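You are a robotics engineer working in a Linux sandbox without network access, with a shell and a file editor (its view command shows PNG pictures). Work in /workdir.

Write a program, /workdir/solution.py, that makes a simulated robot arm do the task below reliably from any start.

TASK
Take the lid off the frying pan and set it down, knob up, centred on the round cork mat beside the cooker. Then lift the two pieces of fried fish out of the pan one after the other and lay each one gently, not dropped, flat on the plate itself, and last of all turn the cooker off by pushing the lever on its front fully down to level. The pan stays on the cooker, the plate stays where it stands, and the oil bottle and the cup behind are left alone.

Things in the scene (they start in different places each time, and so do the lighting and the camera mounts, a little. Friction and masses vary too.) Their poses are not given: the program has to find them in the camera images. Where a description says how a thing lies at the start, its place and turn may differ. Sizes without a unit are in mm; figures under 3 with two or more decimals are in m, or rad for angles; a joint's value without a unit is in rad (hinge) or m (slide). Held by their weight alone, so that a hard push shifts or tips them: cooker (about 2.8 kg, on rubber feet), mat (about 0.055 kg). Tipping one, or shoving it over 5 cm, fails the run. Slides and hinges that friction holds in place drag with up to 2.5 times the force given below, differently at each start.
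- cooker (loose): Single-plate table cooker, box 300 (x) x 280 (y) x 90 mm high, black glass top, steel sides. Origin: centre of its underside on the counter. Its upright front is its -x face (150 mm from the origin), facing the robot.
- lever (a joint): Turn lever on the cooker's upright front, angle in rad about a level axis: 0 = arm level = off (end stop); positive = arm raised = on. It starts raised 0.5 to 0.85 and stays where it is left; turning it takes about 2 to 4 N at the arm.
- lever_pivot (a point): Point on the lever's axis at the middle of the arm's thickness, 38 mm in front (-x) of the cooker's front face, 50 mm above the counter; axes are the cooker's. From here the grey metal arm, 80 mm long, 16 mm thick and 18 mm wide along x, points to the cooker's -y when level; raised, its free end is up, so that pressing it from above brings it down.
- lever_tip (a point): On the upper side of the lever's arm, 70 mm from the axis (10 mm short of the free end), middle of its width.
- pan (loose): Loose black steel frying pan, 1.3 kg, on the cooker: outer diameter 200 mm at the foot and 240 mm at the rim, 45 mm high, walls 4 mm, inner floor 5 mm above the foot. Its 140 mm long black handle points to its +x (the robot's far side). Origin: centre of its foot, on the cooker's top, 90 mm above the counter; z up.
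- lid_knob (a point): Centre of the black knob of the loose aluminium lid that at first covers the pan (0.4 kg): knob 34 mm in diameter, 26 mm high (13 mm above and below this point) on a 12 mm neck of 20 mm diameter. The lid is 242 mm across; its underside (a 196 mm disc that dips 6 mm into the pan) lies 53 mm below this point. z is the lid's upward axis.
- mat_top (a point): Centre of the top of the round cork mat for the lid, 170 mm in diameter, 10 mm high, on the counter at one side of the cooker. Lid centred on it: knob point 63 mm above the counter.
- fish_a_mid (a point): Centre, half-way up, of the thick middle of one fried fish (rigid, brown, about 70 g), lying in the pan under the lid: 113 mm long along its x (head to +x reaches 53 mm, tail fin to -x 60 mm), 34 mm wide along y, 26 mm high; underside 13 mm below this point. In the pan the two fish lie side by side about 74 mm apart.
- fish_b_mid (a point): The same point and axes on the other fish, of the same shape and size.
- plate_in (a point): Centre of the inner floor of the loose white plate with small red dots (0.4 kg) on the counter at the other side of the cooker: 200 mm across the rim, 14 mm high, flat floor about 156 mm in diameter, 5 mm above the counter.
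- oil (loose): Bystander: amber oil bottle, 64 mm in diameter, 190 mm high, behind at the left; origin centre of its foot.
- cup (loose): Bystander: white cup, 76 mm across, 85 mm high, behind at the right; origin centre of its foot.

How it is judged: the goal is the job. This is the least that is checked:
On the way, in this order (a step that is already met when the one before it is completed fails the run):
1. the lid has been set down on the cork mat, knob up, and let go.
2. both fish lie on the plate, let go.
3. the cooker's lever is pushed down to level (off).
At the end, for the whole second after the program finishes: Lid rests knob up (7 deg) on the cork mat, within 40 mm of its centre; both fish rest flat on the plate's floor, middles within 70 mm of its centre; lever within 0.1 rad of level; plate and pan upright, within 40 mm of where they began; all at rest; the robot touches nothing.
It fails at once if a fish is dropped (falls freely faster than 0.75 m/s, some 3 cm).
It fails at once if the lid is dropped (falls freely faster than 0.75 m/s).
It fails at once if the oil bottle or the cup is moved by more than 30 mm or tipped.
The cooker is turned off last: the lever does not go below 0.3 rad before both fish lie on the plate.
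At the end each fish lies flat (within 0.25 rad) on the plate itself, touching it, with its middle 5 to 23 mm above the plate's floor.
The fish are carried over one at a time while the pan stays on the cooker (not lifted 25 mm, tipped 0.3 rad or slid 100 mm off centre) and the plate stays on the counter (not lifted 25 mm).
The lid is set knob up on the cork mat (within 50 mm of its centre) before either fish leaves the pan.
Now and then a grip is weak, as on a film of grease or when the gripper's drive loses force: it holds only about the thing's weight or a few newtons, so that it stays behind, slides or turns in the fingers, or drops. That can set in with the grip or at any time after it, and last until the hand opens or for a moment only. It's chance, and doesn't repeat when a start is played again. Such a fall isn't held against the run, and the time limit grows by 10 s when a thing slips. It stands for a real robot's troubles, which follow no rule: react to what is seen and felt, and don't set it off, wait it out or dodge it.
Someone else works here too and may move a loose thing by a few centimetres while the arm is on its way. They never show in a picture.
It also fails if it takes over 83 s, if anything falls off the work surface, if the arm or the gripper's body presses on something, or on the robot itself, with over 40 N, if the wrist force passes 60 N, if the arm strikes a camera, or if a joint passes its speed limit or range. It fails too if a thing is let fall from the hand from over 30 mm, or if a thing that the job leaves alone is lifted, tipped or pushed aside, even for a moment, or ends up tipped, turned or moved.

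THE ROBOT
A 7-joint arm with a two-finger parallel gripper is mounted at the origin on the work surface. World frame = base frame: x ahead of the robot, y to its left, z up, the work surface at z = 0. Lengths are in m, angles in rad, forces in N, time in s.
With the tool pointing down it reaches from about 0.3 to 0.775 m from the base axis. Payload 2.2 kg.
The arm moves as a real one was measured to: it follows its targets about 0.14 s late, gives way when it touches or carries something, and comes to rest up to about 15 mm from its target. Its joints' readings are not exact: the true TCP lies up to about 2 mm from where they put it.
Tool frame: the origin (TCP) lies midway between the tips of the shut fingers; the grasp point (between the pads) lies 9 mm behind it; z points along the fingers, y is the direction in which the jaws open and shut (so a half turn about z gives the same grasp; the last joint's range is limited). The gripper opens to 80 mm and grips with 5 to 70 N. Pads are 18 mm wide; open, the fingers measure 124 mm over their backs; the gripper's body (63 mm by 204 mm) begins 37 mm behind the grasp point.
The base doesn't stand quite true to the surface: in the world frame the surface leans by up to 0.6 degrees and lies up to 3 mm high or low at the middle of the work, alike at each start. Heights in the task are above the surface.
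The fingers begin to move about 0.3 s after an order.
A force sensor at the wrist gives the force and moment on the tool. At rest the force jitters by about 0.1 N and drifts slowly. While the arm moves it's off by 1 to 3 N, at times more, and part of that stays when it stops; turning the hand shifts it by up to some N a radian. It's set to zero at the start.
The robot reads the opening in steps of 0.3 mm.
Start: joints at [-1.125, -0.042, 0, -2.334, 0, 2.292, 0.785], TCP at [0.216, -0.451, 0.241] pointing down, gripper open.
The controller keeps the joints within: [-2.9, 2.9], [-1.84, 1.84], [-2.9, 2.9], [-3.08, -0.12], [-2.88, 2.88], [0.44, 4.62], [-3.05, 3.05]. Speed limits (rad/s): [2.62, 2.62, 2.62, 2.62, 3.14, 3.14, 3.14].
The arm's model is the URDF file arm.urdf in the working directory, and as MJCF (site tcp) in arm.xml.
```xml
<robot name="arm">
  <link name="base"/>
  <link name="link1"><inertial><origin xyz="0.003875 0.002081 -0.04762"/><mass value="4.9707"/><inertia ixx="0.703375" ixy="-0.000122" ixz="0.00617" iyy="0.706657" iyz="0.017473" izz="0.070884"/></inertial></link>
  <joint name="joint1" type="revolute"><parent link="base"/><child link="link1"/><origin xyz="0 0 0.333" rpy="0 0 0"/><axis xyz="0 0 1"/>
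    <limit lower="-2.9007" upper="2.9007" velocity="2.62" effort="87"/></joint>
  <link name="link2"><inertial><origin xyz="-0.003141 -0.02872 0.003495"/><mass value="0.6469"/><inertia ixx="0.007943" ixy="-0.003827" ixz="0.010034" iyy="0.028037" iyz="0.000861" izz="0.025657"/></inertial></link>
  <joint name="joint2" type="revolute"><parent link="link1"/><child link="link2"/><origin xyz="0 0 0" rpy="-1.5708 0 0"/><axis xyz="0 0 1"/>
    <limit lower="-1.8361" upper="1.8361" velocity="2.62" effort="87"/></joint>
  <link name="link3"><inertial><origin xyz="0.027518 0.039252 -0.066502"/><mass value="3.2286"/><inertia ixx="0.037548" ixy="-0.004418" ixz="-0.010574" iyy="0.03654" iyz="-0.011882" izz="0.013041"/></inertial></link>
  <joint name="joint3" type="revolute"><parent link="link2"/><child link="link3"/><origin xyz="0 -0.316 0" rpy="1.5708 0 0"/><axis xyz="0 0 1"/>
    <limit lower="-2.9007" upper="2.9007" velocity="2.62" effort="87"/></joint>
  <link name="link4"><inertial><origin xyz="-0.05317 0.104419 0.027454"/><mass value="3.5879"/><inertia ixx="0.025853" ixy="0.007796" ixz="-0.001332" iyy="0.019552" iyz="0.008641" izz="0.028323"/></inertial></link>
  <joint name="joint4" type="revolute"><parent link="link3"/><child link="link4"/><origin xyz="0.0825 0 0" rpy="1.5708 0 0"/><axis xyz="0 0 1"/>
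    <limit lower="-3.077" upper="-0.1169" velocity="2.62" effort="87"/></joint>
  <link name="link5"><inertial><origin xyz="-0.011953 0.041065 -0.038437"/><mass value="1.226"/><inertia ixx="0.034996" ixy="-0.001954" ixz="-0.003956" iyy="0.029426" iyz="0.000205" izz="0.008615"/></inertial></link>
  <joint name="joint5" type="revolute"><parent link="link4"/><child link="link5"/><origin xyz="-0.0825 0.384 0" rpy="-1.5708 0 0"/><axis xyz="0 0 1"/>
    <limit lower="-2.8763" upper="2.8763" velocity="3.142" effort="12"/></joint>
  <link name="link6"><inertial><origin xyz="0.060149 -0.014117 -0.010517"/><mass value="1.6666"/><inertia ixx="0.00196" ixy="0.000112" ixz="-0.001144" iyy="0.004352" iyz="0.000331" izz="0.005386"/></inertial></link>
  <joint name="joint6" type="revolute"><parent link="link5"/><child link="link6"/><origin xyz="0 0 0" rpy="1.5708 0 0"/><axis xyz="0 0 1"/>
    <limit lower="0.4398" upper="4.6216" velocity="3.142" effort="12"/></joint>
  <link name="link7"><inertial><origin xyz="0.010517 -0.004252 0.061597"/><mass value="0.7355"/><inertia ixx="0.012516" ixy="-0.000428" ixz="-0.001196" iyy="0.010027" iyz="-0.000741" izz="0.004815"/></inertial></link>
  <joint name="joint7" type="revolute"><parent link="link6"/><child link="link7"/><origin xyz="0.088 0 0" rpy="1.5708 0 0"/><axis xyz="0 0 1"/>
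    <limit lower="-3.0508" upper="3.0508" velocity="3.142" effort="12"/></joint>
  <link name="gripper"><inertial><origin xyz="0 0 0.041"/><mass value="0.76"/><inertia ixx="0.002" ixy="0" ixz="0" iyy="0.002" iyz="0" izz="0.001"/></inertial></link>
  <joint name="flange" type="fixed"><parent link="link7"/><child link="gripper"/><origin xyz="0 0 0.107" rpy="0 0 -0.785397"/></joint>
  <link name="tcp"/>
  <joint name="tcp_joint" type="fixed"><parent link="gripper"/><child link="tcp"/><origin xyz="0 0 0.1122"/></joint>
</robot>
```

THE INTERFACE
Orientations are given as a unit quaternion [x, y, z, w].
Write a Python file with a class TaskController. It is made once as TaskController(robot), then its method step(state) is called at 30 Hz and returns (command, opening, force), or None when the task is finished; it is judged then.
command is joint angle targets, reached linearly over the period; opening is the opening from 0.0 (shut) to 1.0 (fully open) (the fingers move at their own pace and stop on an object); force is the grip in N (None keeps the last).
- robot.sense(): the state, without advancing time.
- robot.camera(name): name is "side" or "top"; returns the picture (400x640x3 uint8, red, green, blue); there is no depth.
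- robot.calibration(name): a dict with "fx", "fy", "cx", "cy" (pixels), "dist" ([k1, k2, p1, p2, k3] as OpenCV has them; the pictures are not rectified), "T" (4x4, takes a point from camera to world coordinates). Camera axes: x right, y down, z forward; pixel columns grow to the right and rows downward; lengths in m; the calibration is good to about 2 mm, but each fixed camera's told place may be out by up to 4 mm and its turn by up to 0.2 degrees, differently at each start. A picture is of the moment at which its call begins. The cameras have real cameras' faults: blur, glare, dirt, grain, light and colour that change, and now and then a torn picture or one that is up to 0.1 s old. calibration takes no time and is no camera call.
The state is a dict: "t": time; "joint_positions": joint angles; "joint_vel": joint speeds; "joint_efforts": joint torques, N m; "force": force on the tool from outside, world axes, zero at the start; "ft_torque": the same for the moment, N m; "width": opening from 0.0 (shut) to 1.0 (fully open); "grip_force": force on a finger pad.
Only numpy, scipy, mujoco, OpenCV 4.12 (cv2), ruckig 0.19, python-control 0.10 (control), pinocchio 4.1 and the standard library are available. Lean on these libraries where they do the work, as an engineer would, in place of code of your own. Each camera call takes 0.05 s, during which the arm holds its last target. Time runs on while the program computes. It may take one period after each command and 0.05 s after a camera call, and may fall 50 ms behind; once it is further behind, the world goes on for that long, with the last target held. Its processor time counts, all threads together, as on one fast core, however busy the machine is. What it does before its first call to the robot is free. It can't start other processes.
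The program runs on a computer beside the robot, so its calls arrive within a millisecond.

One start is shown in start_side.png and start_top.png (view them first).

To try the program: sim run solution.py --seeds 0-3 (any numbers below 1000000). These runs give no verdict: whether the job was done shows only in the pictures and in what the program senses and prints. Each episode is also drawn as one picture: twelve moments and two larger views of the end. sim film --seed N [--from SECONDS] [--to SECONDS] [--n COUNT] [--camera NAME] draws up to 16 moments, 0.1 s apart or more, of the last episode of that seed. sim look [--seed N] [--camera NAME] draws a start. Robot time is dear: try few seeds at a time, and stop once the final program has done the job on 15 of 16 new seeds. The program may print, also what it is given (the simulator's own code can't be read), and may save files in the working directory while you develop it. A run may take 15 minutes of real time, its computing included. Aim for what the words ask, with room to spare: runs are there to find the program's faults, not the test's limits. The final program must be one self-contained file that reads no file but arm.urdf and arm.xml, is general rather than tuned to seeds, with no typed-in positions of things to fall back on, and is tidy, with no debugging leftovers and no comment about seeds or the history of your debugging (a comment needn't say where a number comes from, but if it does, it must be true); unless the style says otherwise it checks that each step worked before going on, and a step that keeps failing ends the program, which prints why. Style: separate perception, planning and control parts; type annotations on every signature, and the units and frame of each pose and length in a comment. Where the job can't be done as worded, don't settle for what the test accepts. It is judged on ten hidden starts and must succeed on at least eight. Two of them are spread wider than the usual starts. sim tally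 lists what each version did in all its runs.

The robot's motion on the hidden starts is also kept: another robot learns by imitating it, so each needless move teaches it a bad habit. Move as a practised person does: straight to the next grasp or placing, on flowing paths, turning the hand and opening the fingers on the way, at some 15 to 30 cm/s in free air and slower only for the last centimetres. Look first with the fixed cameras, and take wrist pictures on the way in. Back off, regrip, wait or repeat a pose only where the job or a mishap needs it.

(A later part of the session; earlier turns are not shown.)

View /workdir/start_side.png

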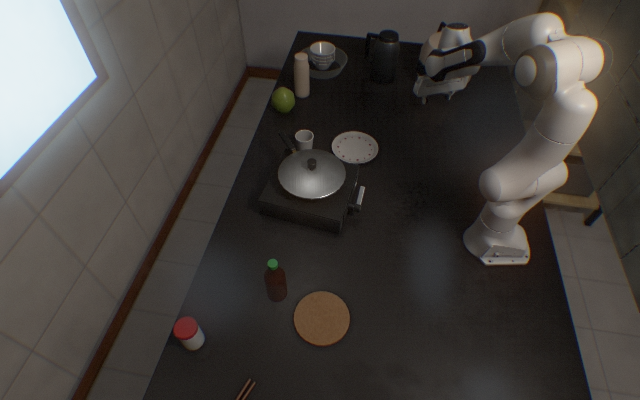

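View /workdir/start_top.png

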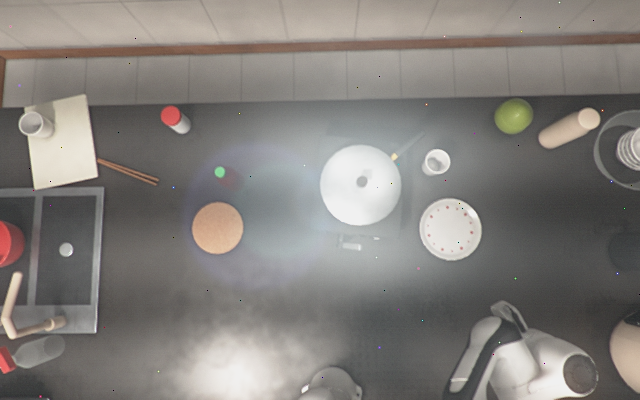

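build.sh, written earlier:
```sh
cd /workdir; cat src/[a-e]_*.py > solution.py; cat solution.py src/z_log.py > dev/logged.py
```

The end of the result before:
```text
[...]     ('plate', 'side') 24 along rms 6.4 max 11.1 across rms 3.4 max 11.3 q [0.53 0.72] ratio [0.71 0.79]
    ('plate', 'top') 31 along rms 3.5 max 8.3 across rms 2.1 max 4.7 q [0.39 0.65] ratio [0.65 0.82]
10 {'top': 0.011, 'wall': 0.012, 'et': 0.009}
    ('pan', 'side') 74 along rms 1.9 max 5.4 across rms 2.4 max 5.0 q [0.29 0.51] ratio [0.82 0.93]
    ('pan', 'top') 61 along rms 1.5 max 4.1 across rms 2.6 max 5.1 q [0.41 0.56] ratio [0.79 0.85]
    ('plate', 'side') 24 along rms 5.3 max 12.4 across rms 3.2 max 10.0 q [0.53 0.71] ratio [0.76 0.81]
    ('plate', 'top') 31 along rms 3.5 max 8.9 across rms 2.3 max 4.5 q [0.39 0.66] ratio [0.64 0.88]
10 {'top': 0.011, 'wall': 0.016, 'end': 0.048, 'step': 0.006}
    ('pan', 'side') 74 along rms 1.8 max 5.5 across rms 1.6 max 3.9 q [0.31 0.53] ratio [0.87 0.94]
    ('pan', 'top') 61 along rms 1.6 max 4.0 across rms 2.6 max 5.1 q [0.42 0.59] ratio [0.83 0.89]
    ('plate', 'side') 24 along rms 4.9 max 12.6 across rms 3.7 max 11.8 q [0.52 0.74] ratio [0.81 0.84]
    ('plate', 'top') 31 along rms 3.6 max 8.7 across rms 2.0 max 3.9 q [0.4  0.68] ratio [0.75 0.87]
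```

```bash
cd /workdir; PYTHONPATH=dev python - <<'E'
from ed import Ed
e=Ed('b_perception.py')
e.between('def fish_outline','def lever_outline','''def fish_outline() -> Outline:
    """The red-brown body without its dark tail fin, taken as alike at both ends; origin at its middle."""
    flank, step = [(0.042, 0.011), (0.034, 0.012), (0.02, 0.016), (0.012, 0.017), (0.004, 0.017)], 0.006
    rows = [(a * x, b * y, 0.011, 0, b * step, 0) for x, y in flank for a in (-1, 1) for b in (-1, 1)]
    rows += [(a * 0.048, y, 0.008, a * step, 0, 0) for y in np.linspace(-0.006, 0.006, 5) for a in (-1, 1)]
    return Outline("red", dict.fromkeys(CAMERAS, np.array(rows)), 0.004, (0.002, 0.002, 0, 0.06, 0, 0), 0.47, 0.016)


''')
e.rep('total[0] < 0.8 * sighting','total[0] < 0.75 * sighting')
e.rep('''ENOUGH_IN_VIEW
''','''ENOUGH_IN_VIEW

    @property
    def beyond_doubt(self) -> bool:
        return self.quality >= 0.64 and self.in_view >= 0.7
''')
e.between('def find_lid(',None,'''def find_lid(views: Sequence[View], centre: Array) -> Sighting:
    """The lid, fallen near a point (m, world): level on the pan, cooker, mat or counter, or else tilted at any height."""
    def evidence(sighting: Sighting) -> float:
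        return sighting.quality * sighting.in_view

    def at_height(z: float, turns: Sequence[Sequence[float]]) -> Sighting:
        return search(views, LID, np.r_[centre[:2], z], (0.18, 0.18), turns)

    level = max((at_height(z + LID_RIM, [(0, 0, 0)]) for z in (PAN_TOP - LID_DIP, COOKER_TOP, MAT_TOP, 0.0)), key=evidence)
    if level.in_view < 1.4:
        return level
    starts = [level]
    if level.quality < 0.7:
        tilts = [(0, size * np.cos(way), size * np.sin(way)) for size in (0.2, 0.45) for way in np.arange(8) * np.pi / 4]
        starts += sorted((at_height(z, tilts) for z in np.arange(0.02, 0.17, 0.02)), key=evidence)[-3:]
    tilted = max((fit(views, LID, start.pose, (0.004, 0.004, 0.004, 0, 0.04, 0.04)) for start in starts), key=evidence)
    return tilted if tilted.quality > level.quality + 0.03 else level
''')
e.save()
e=Ed('e_task.py')
e.between('    def clear_view_of','    # ----- Moving','''    def stand_aside(self, place: Array) -> Steps:
        """Move no further than it takes for the cameras to see all round a place (m, world)."""
        kinematics, q = self.arm.kinematics, self.arm.state["joint_positions"]

        def seen_from(pose: Array) -> float:
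            blockers = kinematics.blockers(kinematics.inverse(pose, kinematics.inverse(pose, q)), self.arm.width, None)
            return min(self.shares_in_view([Thing(LID, make_pose(place[:3]))], blockers).sum(), 1.8)

        lookout = max(lookout_poses(self.arm.reference.lead), key=seen_from)
        yield from self.travel(lambda: lookout, LIFT_SPEED)
        yield from self.settle()

    def find_again(self, thing: Thing, name: str, finder: Callable[[Sequence[View]], Sighting]) -> Steps:
        """Find a thing whose place is in doubt, standing aside only if it cannot be made out from here."""
        sighting = finder(self.look())
        if not sighting.beyond_doubt:
            yield from self.stand_aside(thing.pose)
            sighting = finder(self.look())
        thing.pose, thing.confirmed = required(sighting, name), True

    def sight_lid(self, views: Sequence[View]) -> Sighting:
        self.track(self.scene.mat, views)
        return find_lid(views, self.scene.lid.pose)

    def sight_fish(self, fish: Thing, views: Sequence[View]) -> Sighting:
        others = [other for other in self.scene.fish if other is not fish and other.confirmed]
        for thing in (self.scene.plate, self.scene.pan, *others):
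            self.track(thing, views)
        return find_fish(views, self.scene, fish.pose, 0.2, [other.pose for other in others])

''')
e.rep('yield from self.find_lid_again()','yield from self.find_again(scene.lid, "lid", self.sight_lid)')
e.rep('self.clear_view_of(scene.pan)','self.stand_aside(scene.pan.pose)')
e.rep('self.clear_view_of(lever)','self.stand_aside(lever.pose)')
e.rep('yield from self.find_fish_again(fish)','yield from self.find_again(fish, "fish", partial(self.sight_fish, fish))')
e.rep('''        yield from self.confirm(scene.fish)
''','''        for fish in scene.fish:
            fish.confirmed = fish.confirmed and served(scene, fish)
        yield from self.confirm(scene.fish)
''')
e.save()
Ed('a_head.py').rep('from typing','from functools import partial\nfrom typing').save()
E
sh build.sh; sim run dev/logged.py --seeds 4,12,14,20-26 | grep -v drawn
```

```text
seed 4: ran (25.56 s, 0.79 s of it while the program computed)
  peaks (forces smoothed over 0.04 s; joint_speed as a share of its limit): {'wrist_N': 13.15, 'joint_speed': 0.29}
  printed:
      14.8 fish moved [-3.2 20.3] side q 0.79 v 0.83
    lever True -0.0023779484543565085 12.601963459780139
    id 85906 t 24.0 lid-mat [-1.1  0.8] True fish [([-29.0, 2.0], True), ([37.0, 22.0], True)]
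seed 12: ran (25.46 s, 0.56 s of it while the program computed)
  peaks (forces smoothed over 0.04 s; joint_speed as a share of its limit): {'wrist_N': 13.61, 'joint_speed': 0.46}
  printed:
    lever True -0.002120355266170583 13.294488793219056
    id 6818 t 24.0 lid-mat [-0.3  0.6] True fish [([-22.0, -24.0], True), ([26.0, 23.0], True)]
seed 14: ran (34.16 s, 0.84 s of it while the program computed)
  peaks (forces smoothed over 0.04 s; joint_speed as a share of its limit): {'wrist_N': 30.07, 'joint_speed': 0.5}
  printed:
      17.0 fish moved [32.  38.8] side q 0.57 v 0.73
      17.9 fish moved [-29. -50.] side q 0.57 v 0.57
      18.8 fish moved [13.8 53.8] side q 0.59 v 0.73
    Trying again at 19.8 s: the fingers met something short of the grasp
    lever True -0.0028880872049820636 11.401411869590188
    id 8229 t 32.7 lid-mat [0.7 0.1] True fish [([6.0, -32.0], True), ([-6.0, 34.0], True)]
seed 20: ran (27.17 s, 0.48 s of it while the program computed)
  peaks (forces smoothed over 0.04 s; joint_speed as a share of its limit): {'wrist_N': 11.22, 'joint_speed': 0.45}; upsets: ['mat was moved 26 mm at 5.3 s']
  printed:
      5.5 mat moved [-21.   14.8] side q 0.78 v 0.85
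    lever True -0.002915828969868882 6.85171350172558
    id 3398 t 25.6 lid-mat [-0.3 -0.2] True fish [([25.0, -30.0], True), ([-26.0, 19.0], True)]
seed 21: ran (42.09 s, 1.06 s of it while the program computed)
  peaks (forces smoothed over 0.04 s; joint_speed as a share of its limit): {'wrist_N': 25.06, 'joint_speed': 0.83}
  printed:
      16.3 fish moved [ 0.  57.7] side q 0.51 v 0.77
      16.4 fish moved [-55.   23.7] side q 0.48 v 1.00
      16.6 fish moved [-28.2 -22.5] side q 0.60 v 1.00
      16.7 fish moved [9.  1.5] side q 0.53 v 1.00
      17.4 fish moved [15.2  6.8] side q 0.49 v 0.87
      17.8 fish moved [ 3. 24.] side q 0.51 v 0.57
      18.2 fish moved [ 38.5 -20. ] side q 0.63 v 0.50
      18.9 fish moved [66.3 59. ] side q 0.48 v 0.77
      19.0 fish moved [32.3 51. ] side q 0.49 v 1.00
      19.2 fish moved [-33.   47.2] side q 0.58 v 1.00
      19.6 fish moved [ 28. -38.] side q 0.49 v 1.00
    Trying again at 21.8 s: the fingers did not close on the thing as they should
      27.0 fish moved [10.  56.7] side q 0.49 v 0.80
      27.4 fish moved [-28.8  13.5] side q 0.55 v 1.00
    Trying again at 28.7 s: the fingers met something short of the grasp
    lever True -0.0019036059189382823 12.574437902022156
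    id 75901 t 40.5 lid-mat [0.1 0.7] True fish [([-25.0, -29.0], True), ([26.0, 21.0], True)]
seed 22: ran (25.5 s, 0.58 s of it while the program computed)
  peaks (forces smoothed over 0.04 s; joint_speed as a share of its limit): {'wrist_N': 12.67, 'joint_speed': 0.42}
  printed:
    lever True -0.003085521934062495 12.947193426132165
    id 76954 t 24.0 lid-mat [-0.4 -0.1] True fish [([-21.0, 24.0], True), ([21.0, -27.0], True)]
seed 23: ran (25.21 s, 0.53 s of it while the program computed)
  peaks (forces smoothed over 0.04 s; joint_speed as a share of its limit): {'wrist_N': 14.6, 'joint_speed': 0.51}; upsets: ['mat was moved 27 mm at 5.6 s']
  printed:
      5.9 mat moved [24.5 13.5] top q 0.73 v 0.20
    lever True -0.0022305541377737256 13.973320968600714
    id 85094 t 23.7 lid-mat [-24.1   4.1] True fish [([-24.0, -29.0], True), ([20.0, 26.0], True)]
seed 24: ran (32.41 s, 0.31 s of it while the program computed)
  peaks (forces smoothed over 0.04 s; joint_speed as a share of its limit): {'wrist_N': 12.21, 'joint_speed': 0.3}; upsets: ['mat was moved 35 mm at 5.6 s']
  printed:
      5.8 mat moved [-31.5 -15. ] side q 0.80 v 0.60
      15.2 fish moved [-10.   33.2] side q 0.65 v 0.87
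    Trying again at 23.5 s: the fingers did not close on the thing as they should
    lever True -0.0026653958237252487 8.69707441800078
    id 70678 t 31.0 lid-mat [ 0.1 -0.3] True fish [([-13.0, -9.0], True), ([38.0, 22.0], True)]
seed 25: ran (26.23 s, 0.23 s of it while the program computed)
  peaks (forces smoothed over 0.04 s; joint_speed as a share of its limit): {'wrist_N': 13.07, 'joint_speed': 0.33}
  printed:
    lever True -0.002956506574597735 10.865607584610398
    id 74655 t 24.8 lid-mat [-0.8 -0.2] True fish [([-16.0, 34.0], True), ([16.0, -30.0], True)]
seed 26: ran (27.22 s, 0.09 s of it while the program computed)
  peaks (forces smoothed over 0.04 s; joint_speed as a share of its limit): {'wrist_N': 13.3, 'joint_speed': 0.42}
  printed:
    lever True -0.003092171288548988 13.097195594471586
    id 78872 t 25.8 lid-mat [0.5 0.1] True fish [([-30.0, -22.0], True), ([21.0, 26.0], True)]
10 run
```

```bash
cd /workdir; python dev/crop.py 8229:16.9:19:fish 75901:16:17.5:fish 70678:15.1:15.3:fish 85906:14.7:14.9:fish; python dev/pl.py 70678 13 32
```

View /workdir/pics/z.png

```text
gaps [(0.0, 0.52), (7.5, 0.33), (14.3, 0.33), (21.4, 0.33), (24.1, 0.4), (26.3, 0.39)]
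13.2 plate side [-0.2  0.8  0. ] [ 0.503 -0.458  0.013  0.     0.     0.   ] q 0.78 v 0.72
14.3 pan top+side [ 0.8 -2.   0. ] [ 0.657 -0.048  0.095  0.     0.     0.   ] q 0.70 v 2.00
14.3 fish top+side [0.  0.3 0. ] [ 0.621 -0.061  0.108  2.117  0.     0.   ] q 0.69 v 2.00
15.2 fish side [ 0.  -0.5  0. ] [ 0.621 -0.062  0.108  2.162  0.     0.   ] q 0.67 v 1.00
15.2 fish side [-10.   33.2   0. ] [ 0.469 -0.447  0.018 -0.994  0.     0.   ] q 0.65 v 0.87
15.7 fish top [0.  0.3 0. ] [ 0.621 -0.061  0.108  2.08   0.     0.   ] q 0.71 v 1.00
16.2 fish side [ 0.2 -0.3  0. ] [ 0.622 -0.061  0.108  2.155  0.     0.   ] q 0.67 v 1.00
16.5 fish side [ 0.2 -0.5  0. ] [ 0.622 -0.062  0.108  2.17   0.     0.   ] q 0.67 v 1.00
16.7 fish side [-0.8  1.5  0. ] [ 0.621 -0.06   0.108  2.185  0.     0.   ] q 0.65 v 0.90
17.0 fish side [-15.2  22.8   0. ] [ 0.606 -0.038  0.108  2.155  0.     0.   ] q 0.48 v 0.97
18.5 plate top [-0.2  0.2  0. ] [ 0.503 -0.459  0.013  0.     0.     0.   ] q 0.81 v 1.00
19.0 plate top [-0.2  0.5  0. ] [ 0.503 -0.458  0.013  0.     0.     0.   ] q 0.79 v 1.00
19.5 plate side [0.5 1.5 0. ] [ 0.504 -0.457  0.013  0.     0.     0.   ] q 0.77 v 0.50
19.7 plate side [0.5 3.5 0. ] [ 0.504 -0.455  0.013  0.     0.     0.   ] q 0.77 v 0.58
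20.0 plate side [-0.3  1.   0. ] [ 0.503 -0.458  0.013  0.     0.     0.   ] q 0.78 v 0.72
21.4 pan top+side [ 0.8 -2.   0. ] [ 0.657 -0.048  0.095  0.     0.     0.   ] q 0.71 v 2.00
21.4 fish top+side [ 0.2 -0.5  0. ] [ 0.47  -0.447  0.018 -0.979  0.     0.   ] q 0.63 v 0.67
22.3 fish side [1.7 0.  0. ] [ 0.471 -0.447  0.018 -0.949  0.     0.   ] q 0.65 v 0.77
22.3 fish side [-10.   23.3   0. ] [ 0.532 -0.414  0.018 -0.989  0.     0.   ] q 0.63 v 0.77
22.6 fish side [-1.8  2.   0. ] [ 0.468 -0.445  0.018 -1.067  0.     0.   ] q 0.63 v 0.73
24.1 plate top+side [0.7 0.3 0. ] [ 0.504 -0.459  0.013  0.     0.     0.   ] q 0.78 v 1.05
24.1 pan top+side [ 0.8 -2.   0. ] [ 0.657 -0.048  0.095  0.     0.     0.   ] q 0.71 v 2.00
24.1 fish top+side [1.2 3.7 0. ] [ 0.543 -0.433  0.018 -1.132  0.     0.   ] q 0.66 v 0.67
24.1 fish top+side [175.5  33.5   0. ] [ 0.646 -0.414  0.013  0.494  0.     0.   ] q 0.20 v 2.00
24.1 fish top+side [68.5 40.5  0. ] [ 0.539 -0.407  0.018  2.423  0.     0.   ] q 0.58 v 0.73
26.3 plate top+side [0.8 0.7 0. ] [ 0.504 -0.458  0.013  0.     0.     0.   ] q 0.82 v 2.00
26.3 pan top+side [ 0.8 -2.   0. ] [ 0.657 -0.048  0.095  0.     0.     0.   ] q 0.72 v 2.00
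26.3 fish top+side [0.5 3.  0. ] [ 0.542 -0.434  0.018 -1.102  0.     0.   ] q 0.71 v 2.00
26.3 fish top+side [103.2 -96.8   0. ] [ 0.573 -0.545  0.013  0.703  0.     0.   ] q 0.22 v 2.00
26.3 fish top+side [ 20.5 -20.    0. ] [ 0.491 -0.468  0.018  2.125  0.     0.   ] q 0.70 v 2.00
27.0 lever top [ 0.5 -1.5  0. ] [ 0.47   0.011  0.05  -0.131  0.    -0.792] q 0.86 v 1.00
27.4 lever side [-0.7  2.3  0. ] [ 0.469  0.014  0.05  -0.119  0.    -0.68 ] q 0.87 v 1.00
27.9 lever top [ 0.5 -1.5  0. ] [ 0.47   0.011  0.05  -0.131  0.    -0.792] q 0.85 v 1.00
28.2 lever side [-0.2  2.   0. ] [ 0.469  0.014  0.05  -0.125  0.    -0.657] q 0.87 v 1.00
28.4 lever side [-0.8 20.2  0. ] [ 0.469  0.032  0.05  -0.106  0.    -0.95 ] q 0.79 v 0.72
```

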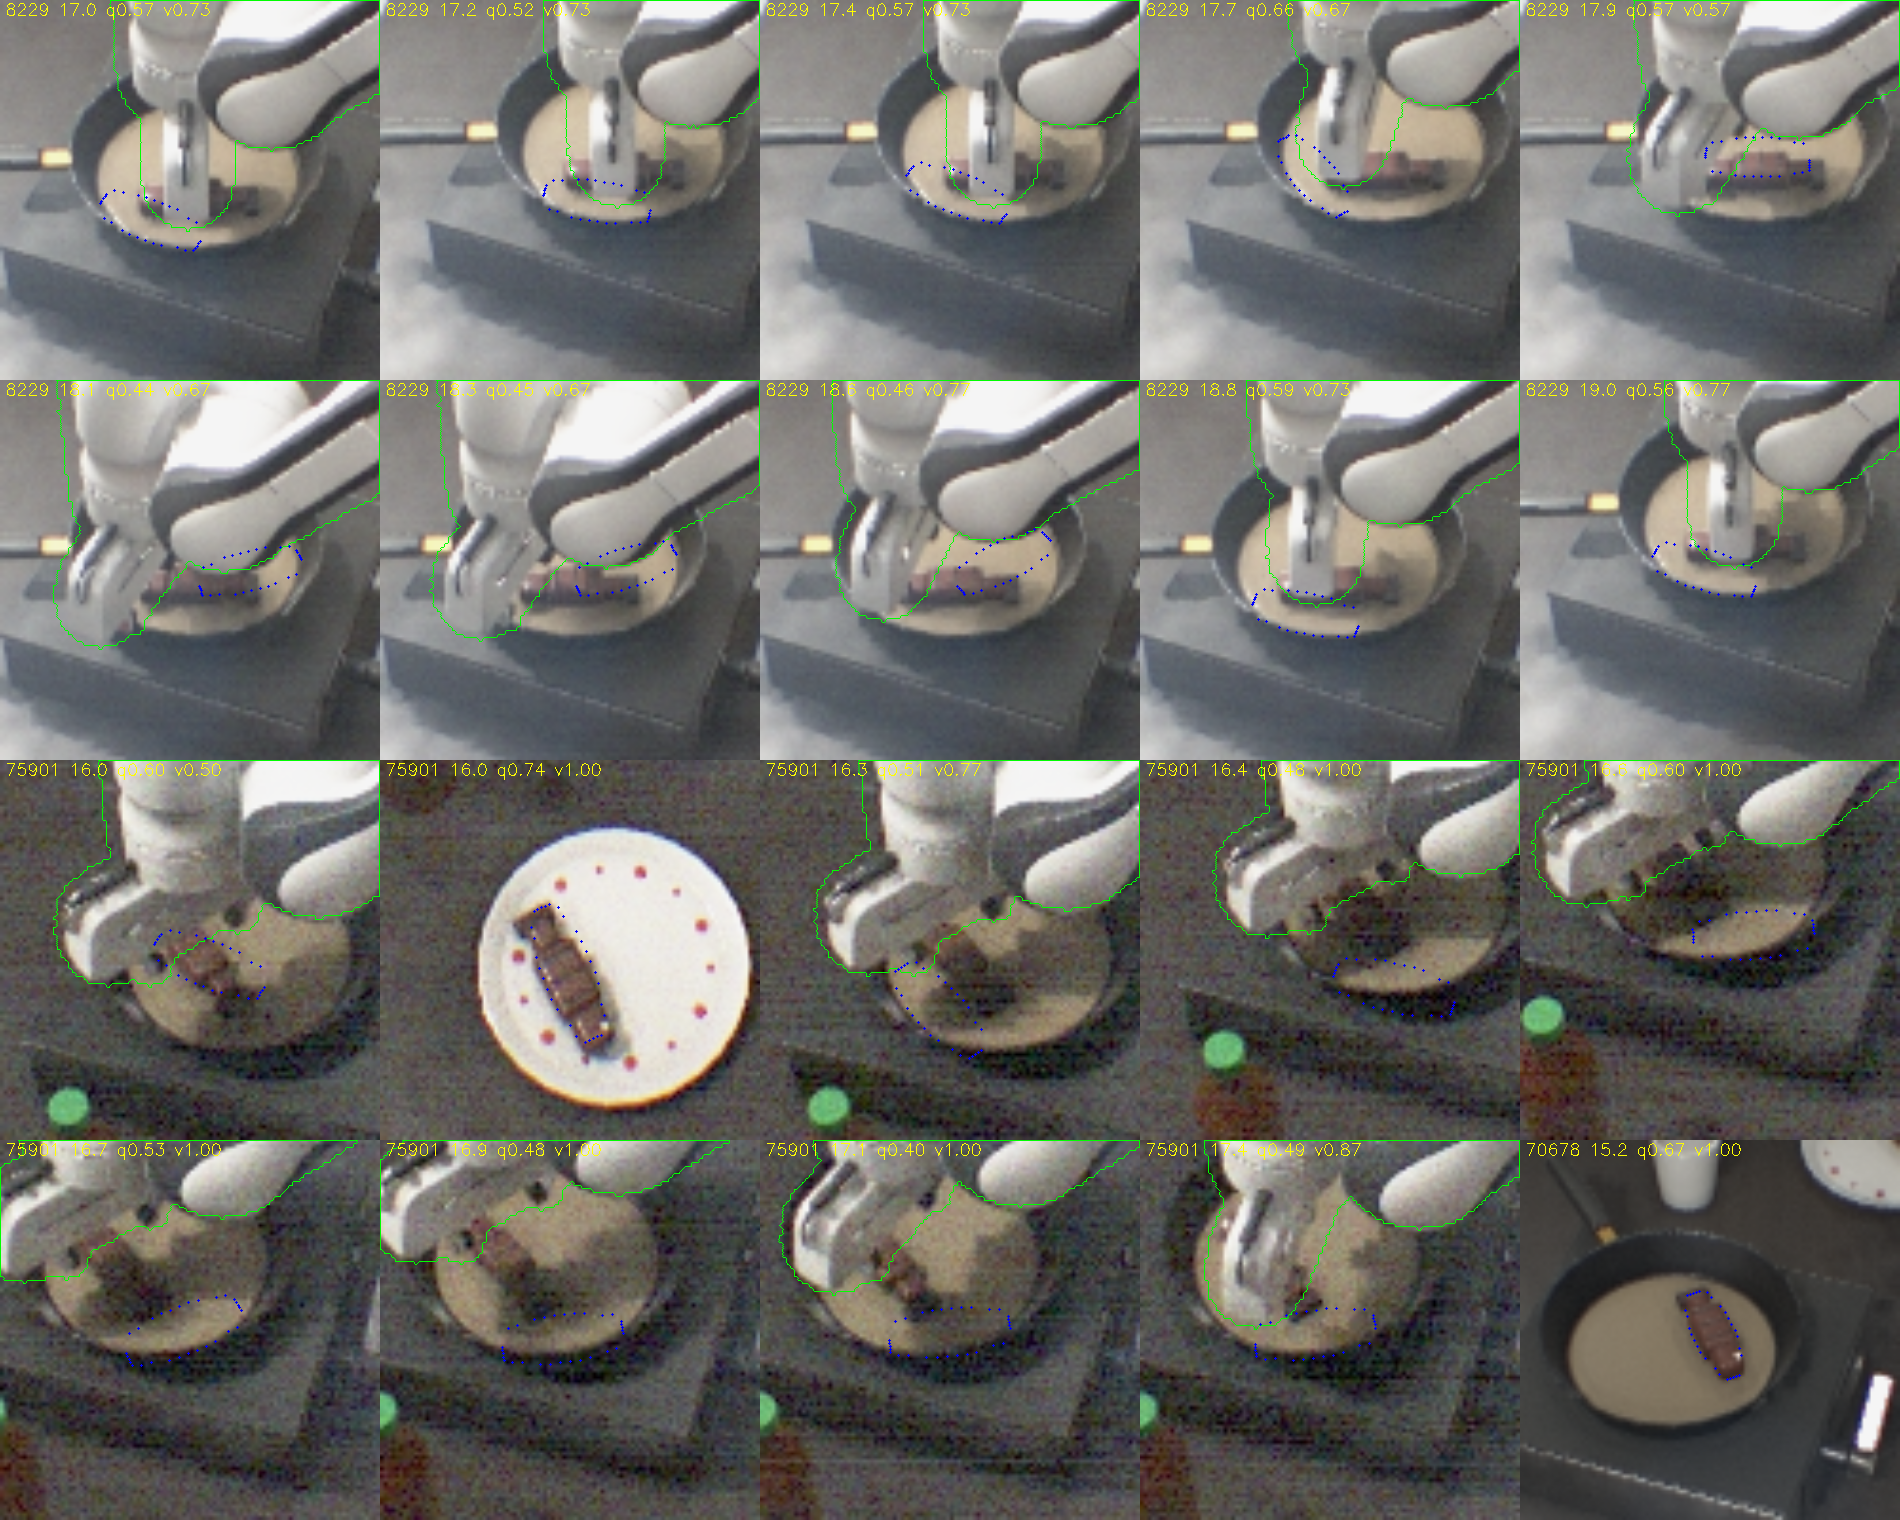

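```bash
cd /workdir; PYTHONPATH=dev python - <<'E'
from ed import Ed
e=Ed('b_perception.py')
e.between('# Channel name:','class Camera','''
@dataclass(frozen=True)
class Channel:
    """A grey picture mixed from red, green and blue."""

    weights: tuple[float, float, float]
    blur: float  # pixels
    half_match: float  # step across an edge that counts as half a match
    hue: bool = False  # in per cent of the brightness, so that shadows do not show


LIGHT = Channel((1 / 3, 1 / 3, 1 / 3), 0.7, 20.0)
CORK = Channel((1.3, 0.0, -1.0), 0.9, 15.0)
RED = Channel((1.0, -1.6, 0.6), 1.1, 5.0, hue=True)  # the yellowish oil comes out as dark as grey does
GREEN = Channel((-1.0, 1.0, 0.0), 1.0, 10.0)


''')
e.between('        if channel not in self.channels','        pixels =','''        if channel not in self.channels:
            self.channels[channel] = self.mixed(channel.weights, channel.blur)
            if channel.hue:
                self.channels[channel] *= 100 / (self.mixed(LIGHT.weights, channel.blur) + 30)
''')
e.rep('    def sample(','''    def mixed(self, weights: Sequence[float], blur: float) -> Array:
        """Weighted sum of the balanced colours, blurred (pixels)."""
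        return cv2.GaussianBlur(cv2.transform(self.picture, (np.array(weights) / self.white)[None]), (0, 0), blur)

    def sample(''')
e.s=e.s.replace('channel: str','channel: Channel').replace('dict[str, Array] = {}','dict[Channel, Array] = {}').replace('CHANNELS[outline.channel][2]','outline.channel.half_match').replace('CHANNELS[channel][2]','channel.half_match')
for n in('light','cork','red','green'): e.s=e.s.replace('"%s"'%n,n.upper())
e.save()
E
sh build.sh; cat > dev/t_fish.py <<'E'
from ld import load
import dataclasses as dc
exec(open('solution.py').read())
cv2.setNumThreads(1);np.set_printoptions(precision=2,suppress=True,linewidth=200)
K=Kinematics();cases=[]
for n in (4962,23661,74975,85906,78685,12702,47648,36958,6818,8229,3398,75901,76954,85094,70678,74655,78872):
    R=load(n);C={c:Camera(c,R['cal'][c]) for c in CAMERAS}
    survey([View(C[c],np.median([p[2] for p in R['pics'][:6] if p[1]==c],0).astype('u1'),[]) for c in CAMERAS])
    log=R['log'];good=lambda s:s['grip_force']>10 and .39<s['width']<.45
    rel=[l[0] for l,m in zip(log[1:],log) if good(m[0]) and not good(l[0])];grs=[l[0] for l,m in zip(log[1:],log) if not good(m[0]) and good(l[0])]
    if n==75901: rel=rel[:2]
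    for k in range(1,min(3,len(rel))):
        for kind,st,z,a,b in (('plate',rel[k],.018,rel[k]['t']+.3,23 if n==70678 else 99),('pan',grs[k],.108,rel[0]['t']-.5,min(grs[k]['t']-.3,19 if n==8229 else 99))):
            P=K.pose(st['joint_positions']);P=make_pose([P[0],P[1],z],P[3])
            for p in [p for p in R['pics'] if a<p[0]<b]:
                q0=min(log,key=lambda l:abs(l[0]['t']-p[0]+.08))[0]['joint_positions'];ld={None:None,'lid':LID,'fish':FISH}[p[5]]
                B=[(np.vstack([x,y]),r) for (x,r),(y,_) in zip(K.blockers(p[3],p[4]*.08,ld),K.blockers(q0,p[4]*.08,ld))]
                if shares_in_view(C[p[1]],[Thing(FISH,P)],B)[0]>.2: cases.append((n,kind,p[0],C[p[1]],p[2],B,P))
print(len(cases))
for ch in (Channel((1,-1,0),1.1,5.),Channel((1,-1.6,.6),1.1,5.,True),Channel((1,-1.3,.3),1.1,5.,True),Channel((1,-2.,1.),1.1,5.,True)):
    O=dc.replace(FISH,channel=ch);res={};bad=[]
    for n,kind,T,c,im,B,P in cases:
        v=View(c,im,B);s=search([v],O,P,(.045,.045),[P[3:]+[a,0,0] for a in(-.4,-.2,0,.2,.4)]);d=(s.pose-P)[:3]@rotation_of(P)*1e3;t,iv=match([v],O,P[None])
        r=[abs(d[0]),abs(d[1]),s.quality,t[0]/max(iv[0],1e-3)/s.quality,iv[0]];res.setdefault((kind,c.name,iv[0]>.9),[]).append(r)
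        if np.hypot(*d[:2])>10 and r[3]<.8 and s.found: bad.append((n,kind,c.name,round(T,1),np.r_[r,s.in_view]))
    print(ch)
    for k,r in sorted(res.items()):
        r=np.array(r);print('   ',k,len(r),'along',np.percentile(r[:,0],[50,90,100]),'across',np.percentile(r[:,1],[50,90,100]),'q',np.percentile(r[:,2],[0,10,50]),'ratio',np.percentile(r[:,3],[0,10]))
    for b in bad[:12]:print('      ',*b)
    print(len(bad))
E
python dev/t_fish.py
```

```text
1077
Channel(weights=(1, -1, 0), blur=1.1, half_match=5.0, hue=False)
    ('pan', 'side', np.False_) 83 along [16.93 46.05 56.74] across [ 2.64 29.   75.7 ] q [0.22 0.34 0.51] ratio [0.31 0.76]
    ('pan', 'side', np.True_) 290 along [ 0.89  2.15 21.77] across [ 1.29  2.59 12.39] q [0.44 0.53 0.67] ratio [0.89 0.95]
    ('pan', 'top', np.False_) 24 along [ 3.53 33.97 55.3 ] across [ 2.14  8.07 37.92] q [0.33 0.47 0.64] ratio [0.76 0.85]
    ('pan', 'top', np.True_) 233 along [ 0.73  2.94 17.95] across [ 1.22  3.67 40.22] q [0.37 0.68 0.73] ratio [0.77 0.94]
    ('plate', 'side', np.False_) 102 along [10.96 37.35 45.28] across [10.84 31.4  61.53] q [0.38 0.5  0.68] ratio [0.42 0.62]
    ('plate', 'side', np.True_) 170 along [ 3.48  8.09 13.78] across [ 0.8   2.31 66.17] q [0.64 0.73 0.8 ] ratio [0.6  0.79]
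    ('plate', 'top', np.False_) 53 along [14.91 34.21 56.1 ] across [ 4.18 18.4  67.62] q [0.34 0.59 0.71] ratio [0.66 0.79]
    ('plate', 'top', np.True_) 122 along [ 2.09  5.57 15.04] across [ 1.74  7.81 65.33] q [0.5  0.71 0.77] ratio [0.66 0.85]
       85906 plate side 14.8 [20.09  8.63  0.79  0.71  0.7   0.83]
       85906 plate side 18.2 [13.36 11.95  0.79  0.78  1.    1.  ]
       85906 plate side 19.7 [22.85 18.9   0.78  0.7   0.37  0.53]
       85906 plate side 20.6 [26.41  6.84  0.75  0.75  0.7   0.93]
       12702 plate side 16.4 [7.61 8.26 0.58 0.79 0.77 0.83]
       12702 plate side 20.7 [11.7   9.05  0.61  0.76  0.53  0.63]
       12702 plate side 20.9 [13.23 10.86  0.63  0.78  0.33  0.47]
       12702 plate side 22.4 [15.05 26.83  0.63  0.62  0.2   0.2 ]
       12702 pan side 10.4 [ 1.4  10.18  0.54  0.72  0.33  0.33]
       47648 plate side 20.1 [38.1  17.5   0.69  0.76  0.27  0.43]
       47648 plate side 21.4 [35.72 15.23  0.68  0.71  0.43  0.7 ]
       47648 plate side 21.5 [35.72 15.23  0.68  0.7   0.43  0.7 ]
51
Channel(weights=(1, -1.6, 0.6), blur=1.1, half_match=5.0, hue=True)
    ('pan', 'side', np.False_) 83 along [ 2.78 15.95 44.15] across [ 2.37  8.82 40.44] q [0.29 0.45 0.68] ratio [0.55 0.91]
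    ('pan', 'side', np.True_) 290 along [ 1.67  4.14 20.21] across [1.85 3.45 8.01] q [0.53 0.63 0.72] ratio [0.78 0.94]
    ('pan', 'top', np.False_) 24 along [ 4.1  44.66 61.63] across [ 1.32  6.43 11.12] q [0.33 0.45 0.69] ratio [0.76 0.85]
    ('pan', 'top', np.True_) 233 along [ 1.6   6.41 45.89] across [1.1  4.39 6.1 ] q [0.29 0.67 0.73] ratio [0.74 0.91]
    ('plate', 'side', np.False_) 102 along [ 7.5  34.79 60.23] across [ 5.03 12.05 58.56] q [0.45 0.54 0.69] ratio [0.36 0.72]
    ('plate', 'side', np.True_) 170 along [ 3.13  6.31 16.  ] across [ 1.55  3.65 10.89] q [0.65 0.7  0.75] ratio [0.66 0.88]
    ('plate', 'top', np.False_) 53 along [11.79 30.37 54.  ] across [ 5.42 20.36 67.57] q [0.18 0.4  0.68] ratio [0.54 0.7 ]
    ('plate', 'top', np.True_) 122 along [ 4.91  9.79 12.97] across [ 1.68  4.67 60.5 ] q [0.43 0.64 0.7 ] ratio [0.54 0.82]
       74975 plate top 20.6 [8.4  5.7  0.72 0.8  0.3  0.37]
       74975 plate top 20.6 [9.11 6.04 0.7  0.78 0.3  0.4 ]
       85906 plate side 16.0 [10.18  5.91  0.72  0.78  1.    1.  ]
       85906 plate side 18.2 [10.67  7.44  0.71  0.66  1.    1.  ]
       85906 plate side 18.7 [12.54  6.89  0.75  0.7   0.63  0.67]
       85906 plate side 19.7 [17.05  6.89  0.7   0.76  0.37  0.53]
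       85906 plate side 20.6 [18.23  5.58  0.69  0.77  0.7   0.8 ]
       78685 plate top 16.7 [11.65  0.46  0.75  0.8   1.    1.  ]
       78685 plate top 18.6 [10.51  0.06  0.75  0.79  1.    1.  ]
       78685 pan top 8.1 [14.73  5.05  0.69  0.74  1.    1.  ]
       12702 plate side 20.9 [12.81  2.41  0.64  0.71  0.33  0.47]
       12702 plate side 22.3 [18.66 13.93  0.64  0.46  0.2   0.27]
32
Channel(weights=(1, -1.3, 0.3), blur=1.1, half_match=5.0, hue=True)
    ('pan', 'side', np.False_) 83 along [ 3.4  38.01 54.88] across [ 2.95 12.15 40.44] q [0.21 0.36 0.62] ratio [0.49 0.94]
    ('pan', 'side', np.True_) 290 along [1.16 2.85 9.2 ] across [ 2.01  3.26 66.9 ] q [0.52 0.59 0.7 ] ratio [0.81 0.95]
    ('pan', 'top', np.False_) 24 along [ 4.05 40.72 61.63] across [ 2.26  8.06 38.45] q [0.28 0.38 0.68] ratio [0.78 0.88]
    ('pan', 'top', np.True_) 233 along [ 1.2   5.86 45.74] across [1.14 4.49 5.79] q [0.24 0.65 0.72] ratio [0.81 0.91]
    ('plate', 'side', np.False_) 102 along [ 6.62 39.38 59.6 ] across [ 6.34 15.15 57.83] q [0.44 0.51 0.68] ratio [0.59 0.7 ]
    ('plate', 'side', np.True_) 170 along [ 3.75  6.49 12.78] across [ 1.17  2.49 11.43] q [0.65 0.7  0.75] ratio [0.64 0.86]
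    ('plate', 'top', np.False_) 53 along [10.41 33.41 53.44] across [ 5.42 20.45 67.57] q [0.2  0.38 0.63] ratio [0.54 0.78]
    ('plate', 'top', np.True_) 122 along [ 4.15  8.39 12.57] across [ 1.59  4.63 60.76] q [0.42 0.66 0.71] ratio [0.6  0.86]
       85906 plate side 14.8 [14.76  6.27  0.72  0.77  0.7   0.8 ]
       85906 plate side 16.0 [9.7  7.09 0.73 0.8  1.   1.  ]
       85906 plate side 18.2 [11.49  8.89  0.74  0.7   1.    1.  ]
       85906 plate side 18.7 [12.4   8.    0.74  0.71  0.63  0.67]
       85906 plate side 20.6 [16.01  6.2   0.69  0.79  0.7   0.77]
       12702 plate side 22.3 [10.91 13.14  0.67  0.69  0.2   0.23]
       12702 plate side 22.3 [11.56 10.72  0.64  0.59  0.2   0.23]
       12702 plate side 22.4 [16.9  28.78  0.62  0.69  0.2   0.23]
       47648 plate side 20.1 [33.41 19.41  0.6   0.79  0.27  0.4 ]
       47648 plate side 21.5 [34.43 14.02  0.59  0.78  0.43  0.7 ]
       6818 plate top 21.2 [ 1.54 66.82  0.7   0.78  0.23  1.  ]
       76954 plate side 14.8 [ 1.08 11.18  0.69  0.8   0.23  0.57]
25
Channel(weights=(1, -2.0, 1.0), blur=1.1, half_match=5.0, hue=True)
    ('pan', 'side', np.False_) 83 along [ 3.89 15.32 41.13] across [ 1.96  6.6  11.52] q [0.44 0.55 0.71] ratio [0.25 0.86]
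    ('pan', 'side', np.True_) 290 along [ 2.48  6.6  19.31] across [1.81 3.7  7.39] q [0.55 0.67 0.74] ratio [0.68 0.93]
    ('pan', 'top', np.False_) 24 along [ 6.57 16.77 61.99] across [ 1.91  6.63 16.72] q [0.39 0.61 0.73] ratio [0.71 0.78]
    ('pan', 'top', np.True_) 233 along [ 2.33  8.9  46.46] across [1.11 4.12 7.05] q [0.36 0.69 0.75] ratio [0.7 0.9]
    ('plate', 'side', np.False_) 102 along [ 6.78 32.24 55.49] across [ 4.73 11.94 58.25] q [0.34 0.54 0.7 ] ratio [0.03 0.74]
    ('plate', 'side', np.True_) 170 along [ 2.29  8.83 26.82] across [2.33 4.76 9.79] q [0.64 0.69 0.73] ratio [0.63 0.82]
    ('plate', 'top', np.False_) 53 along [10.73 27.19 50.27] across [ 6.11 46.72 67.96] q [0.34 0.44 0.65] ratio [0.28 0.62]
    ('plate', 'top', np.True_) 122 along [ 6.31 10.82 18.43] across [ 2.    4.55 60.5 ] q [0.4  0.62 0.69] ratio [0.43 0.77]
       4962 pan side 16.6 [11.13  6.36  0.73  0.77  0.17  0.3 ]
       74975 plate top 14.5 [12.58  9.39  0.73  0.75  0.27  0.33]
       74975 plate top 20.6 [8.58 5.88 0.72 0.76 0.3  0.37]
       85906 plate side 16.0 [9.63 4.04 0.7  0.76 1.   1.  ]
       85906 plate side 18.2 [26.82  5.32  0.66  0.63  1.    1.  ]
       85906 plate side 18.7 [12.61  5.43  0.74  0.68  0.63  0.7 ]
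       85906 plate side 19.7 [16.84  6.75  0.71  0.66  0.37  0.53]
       85906 plate side 20.6 [26.13  5.45  0.66  0.7   0.7   0.9 ]
       78685 plate top 16.2 [11.41  0.02  0.75  0.72  1.    1.  ]
       78685 plate top 16.7 [11.97  0.    0.75  0.72  1.    1.  ]
       78685 plate top 18.6 [10.83  0.52  0.72  0.73  1.    1.  ]
       78685 pan top 8.1 [15.75  5.35  0.7   0.7   1.    1.  ]
47
```

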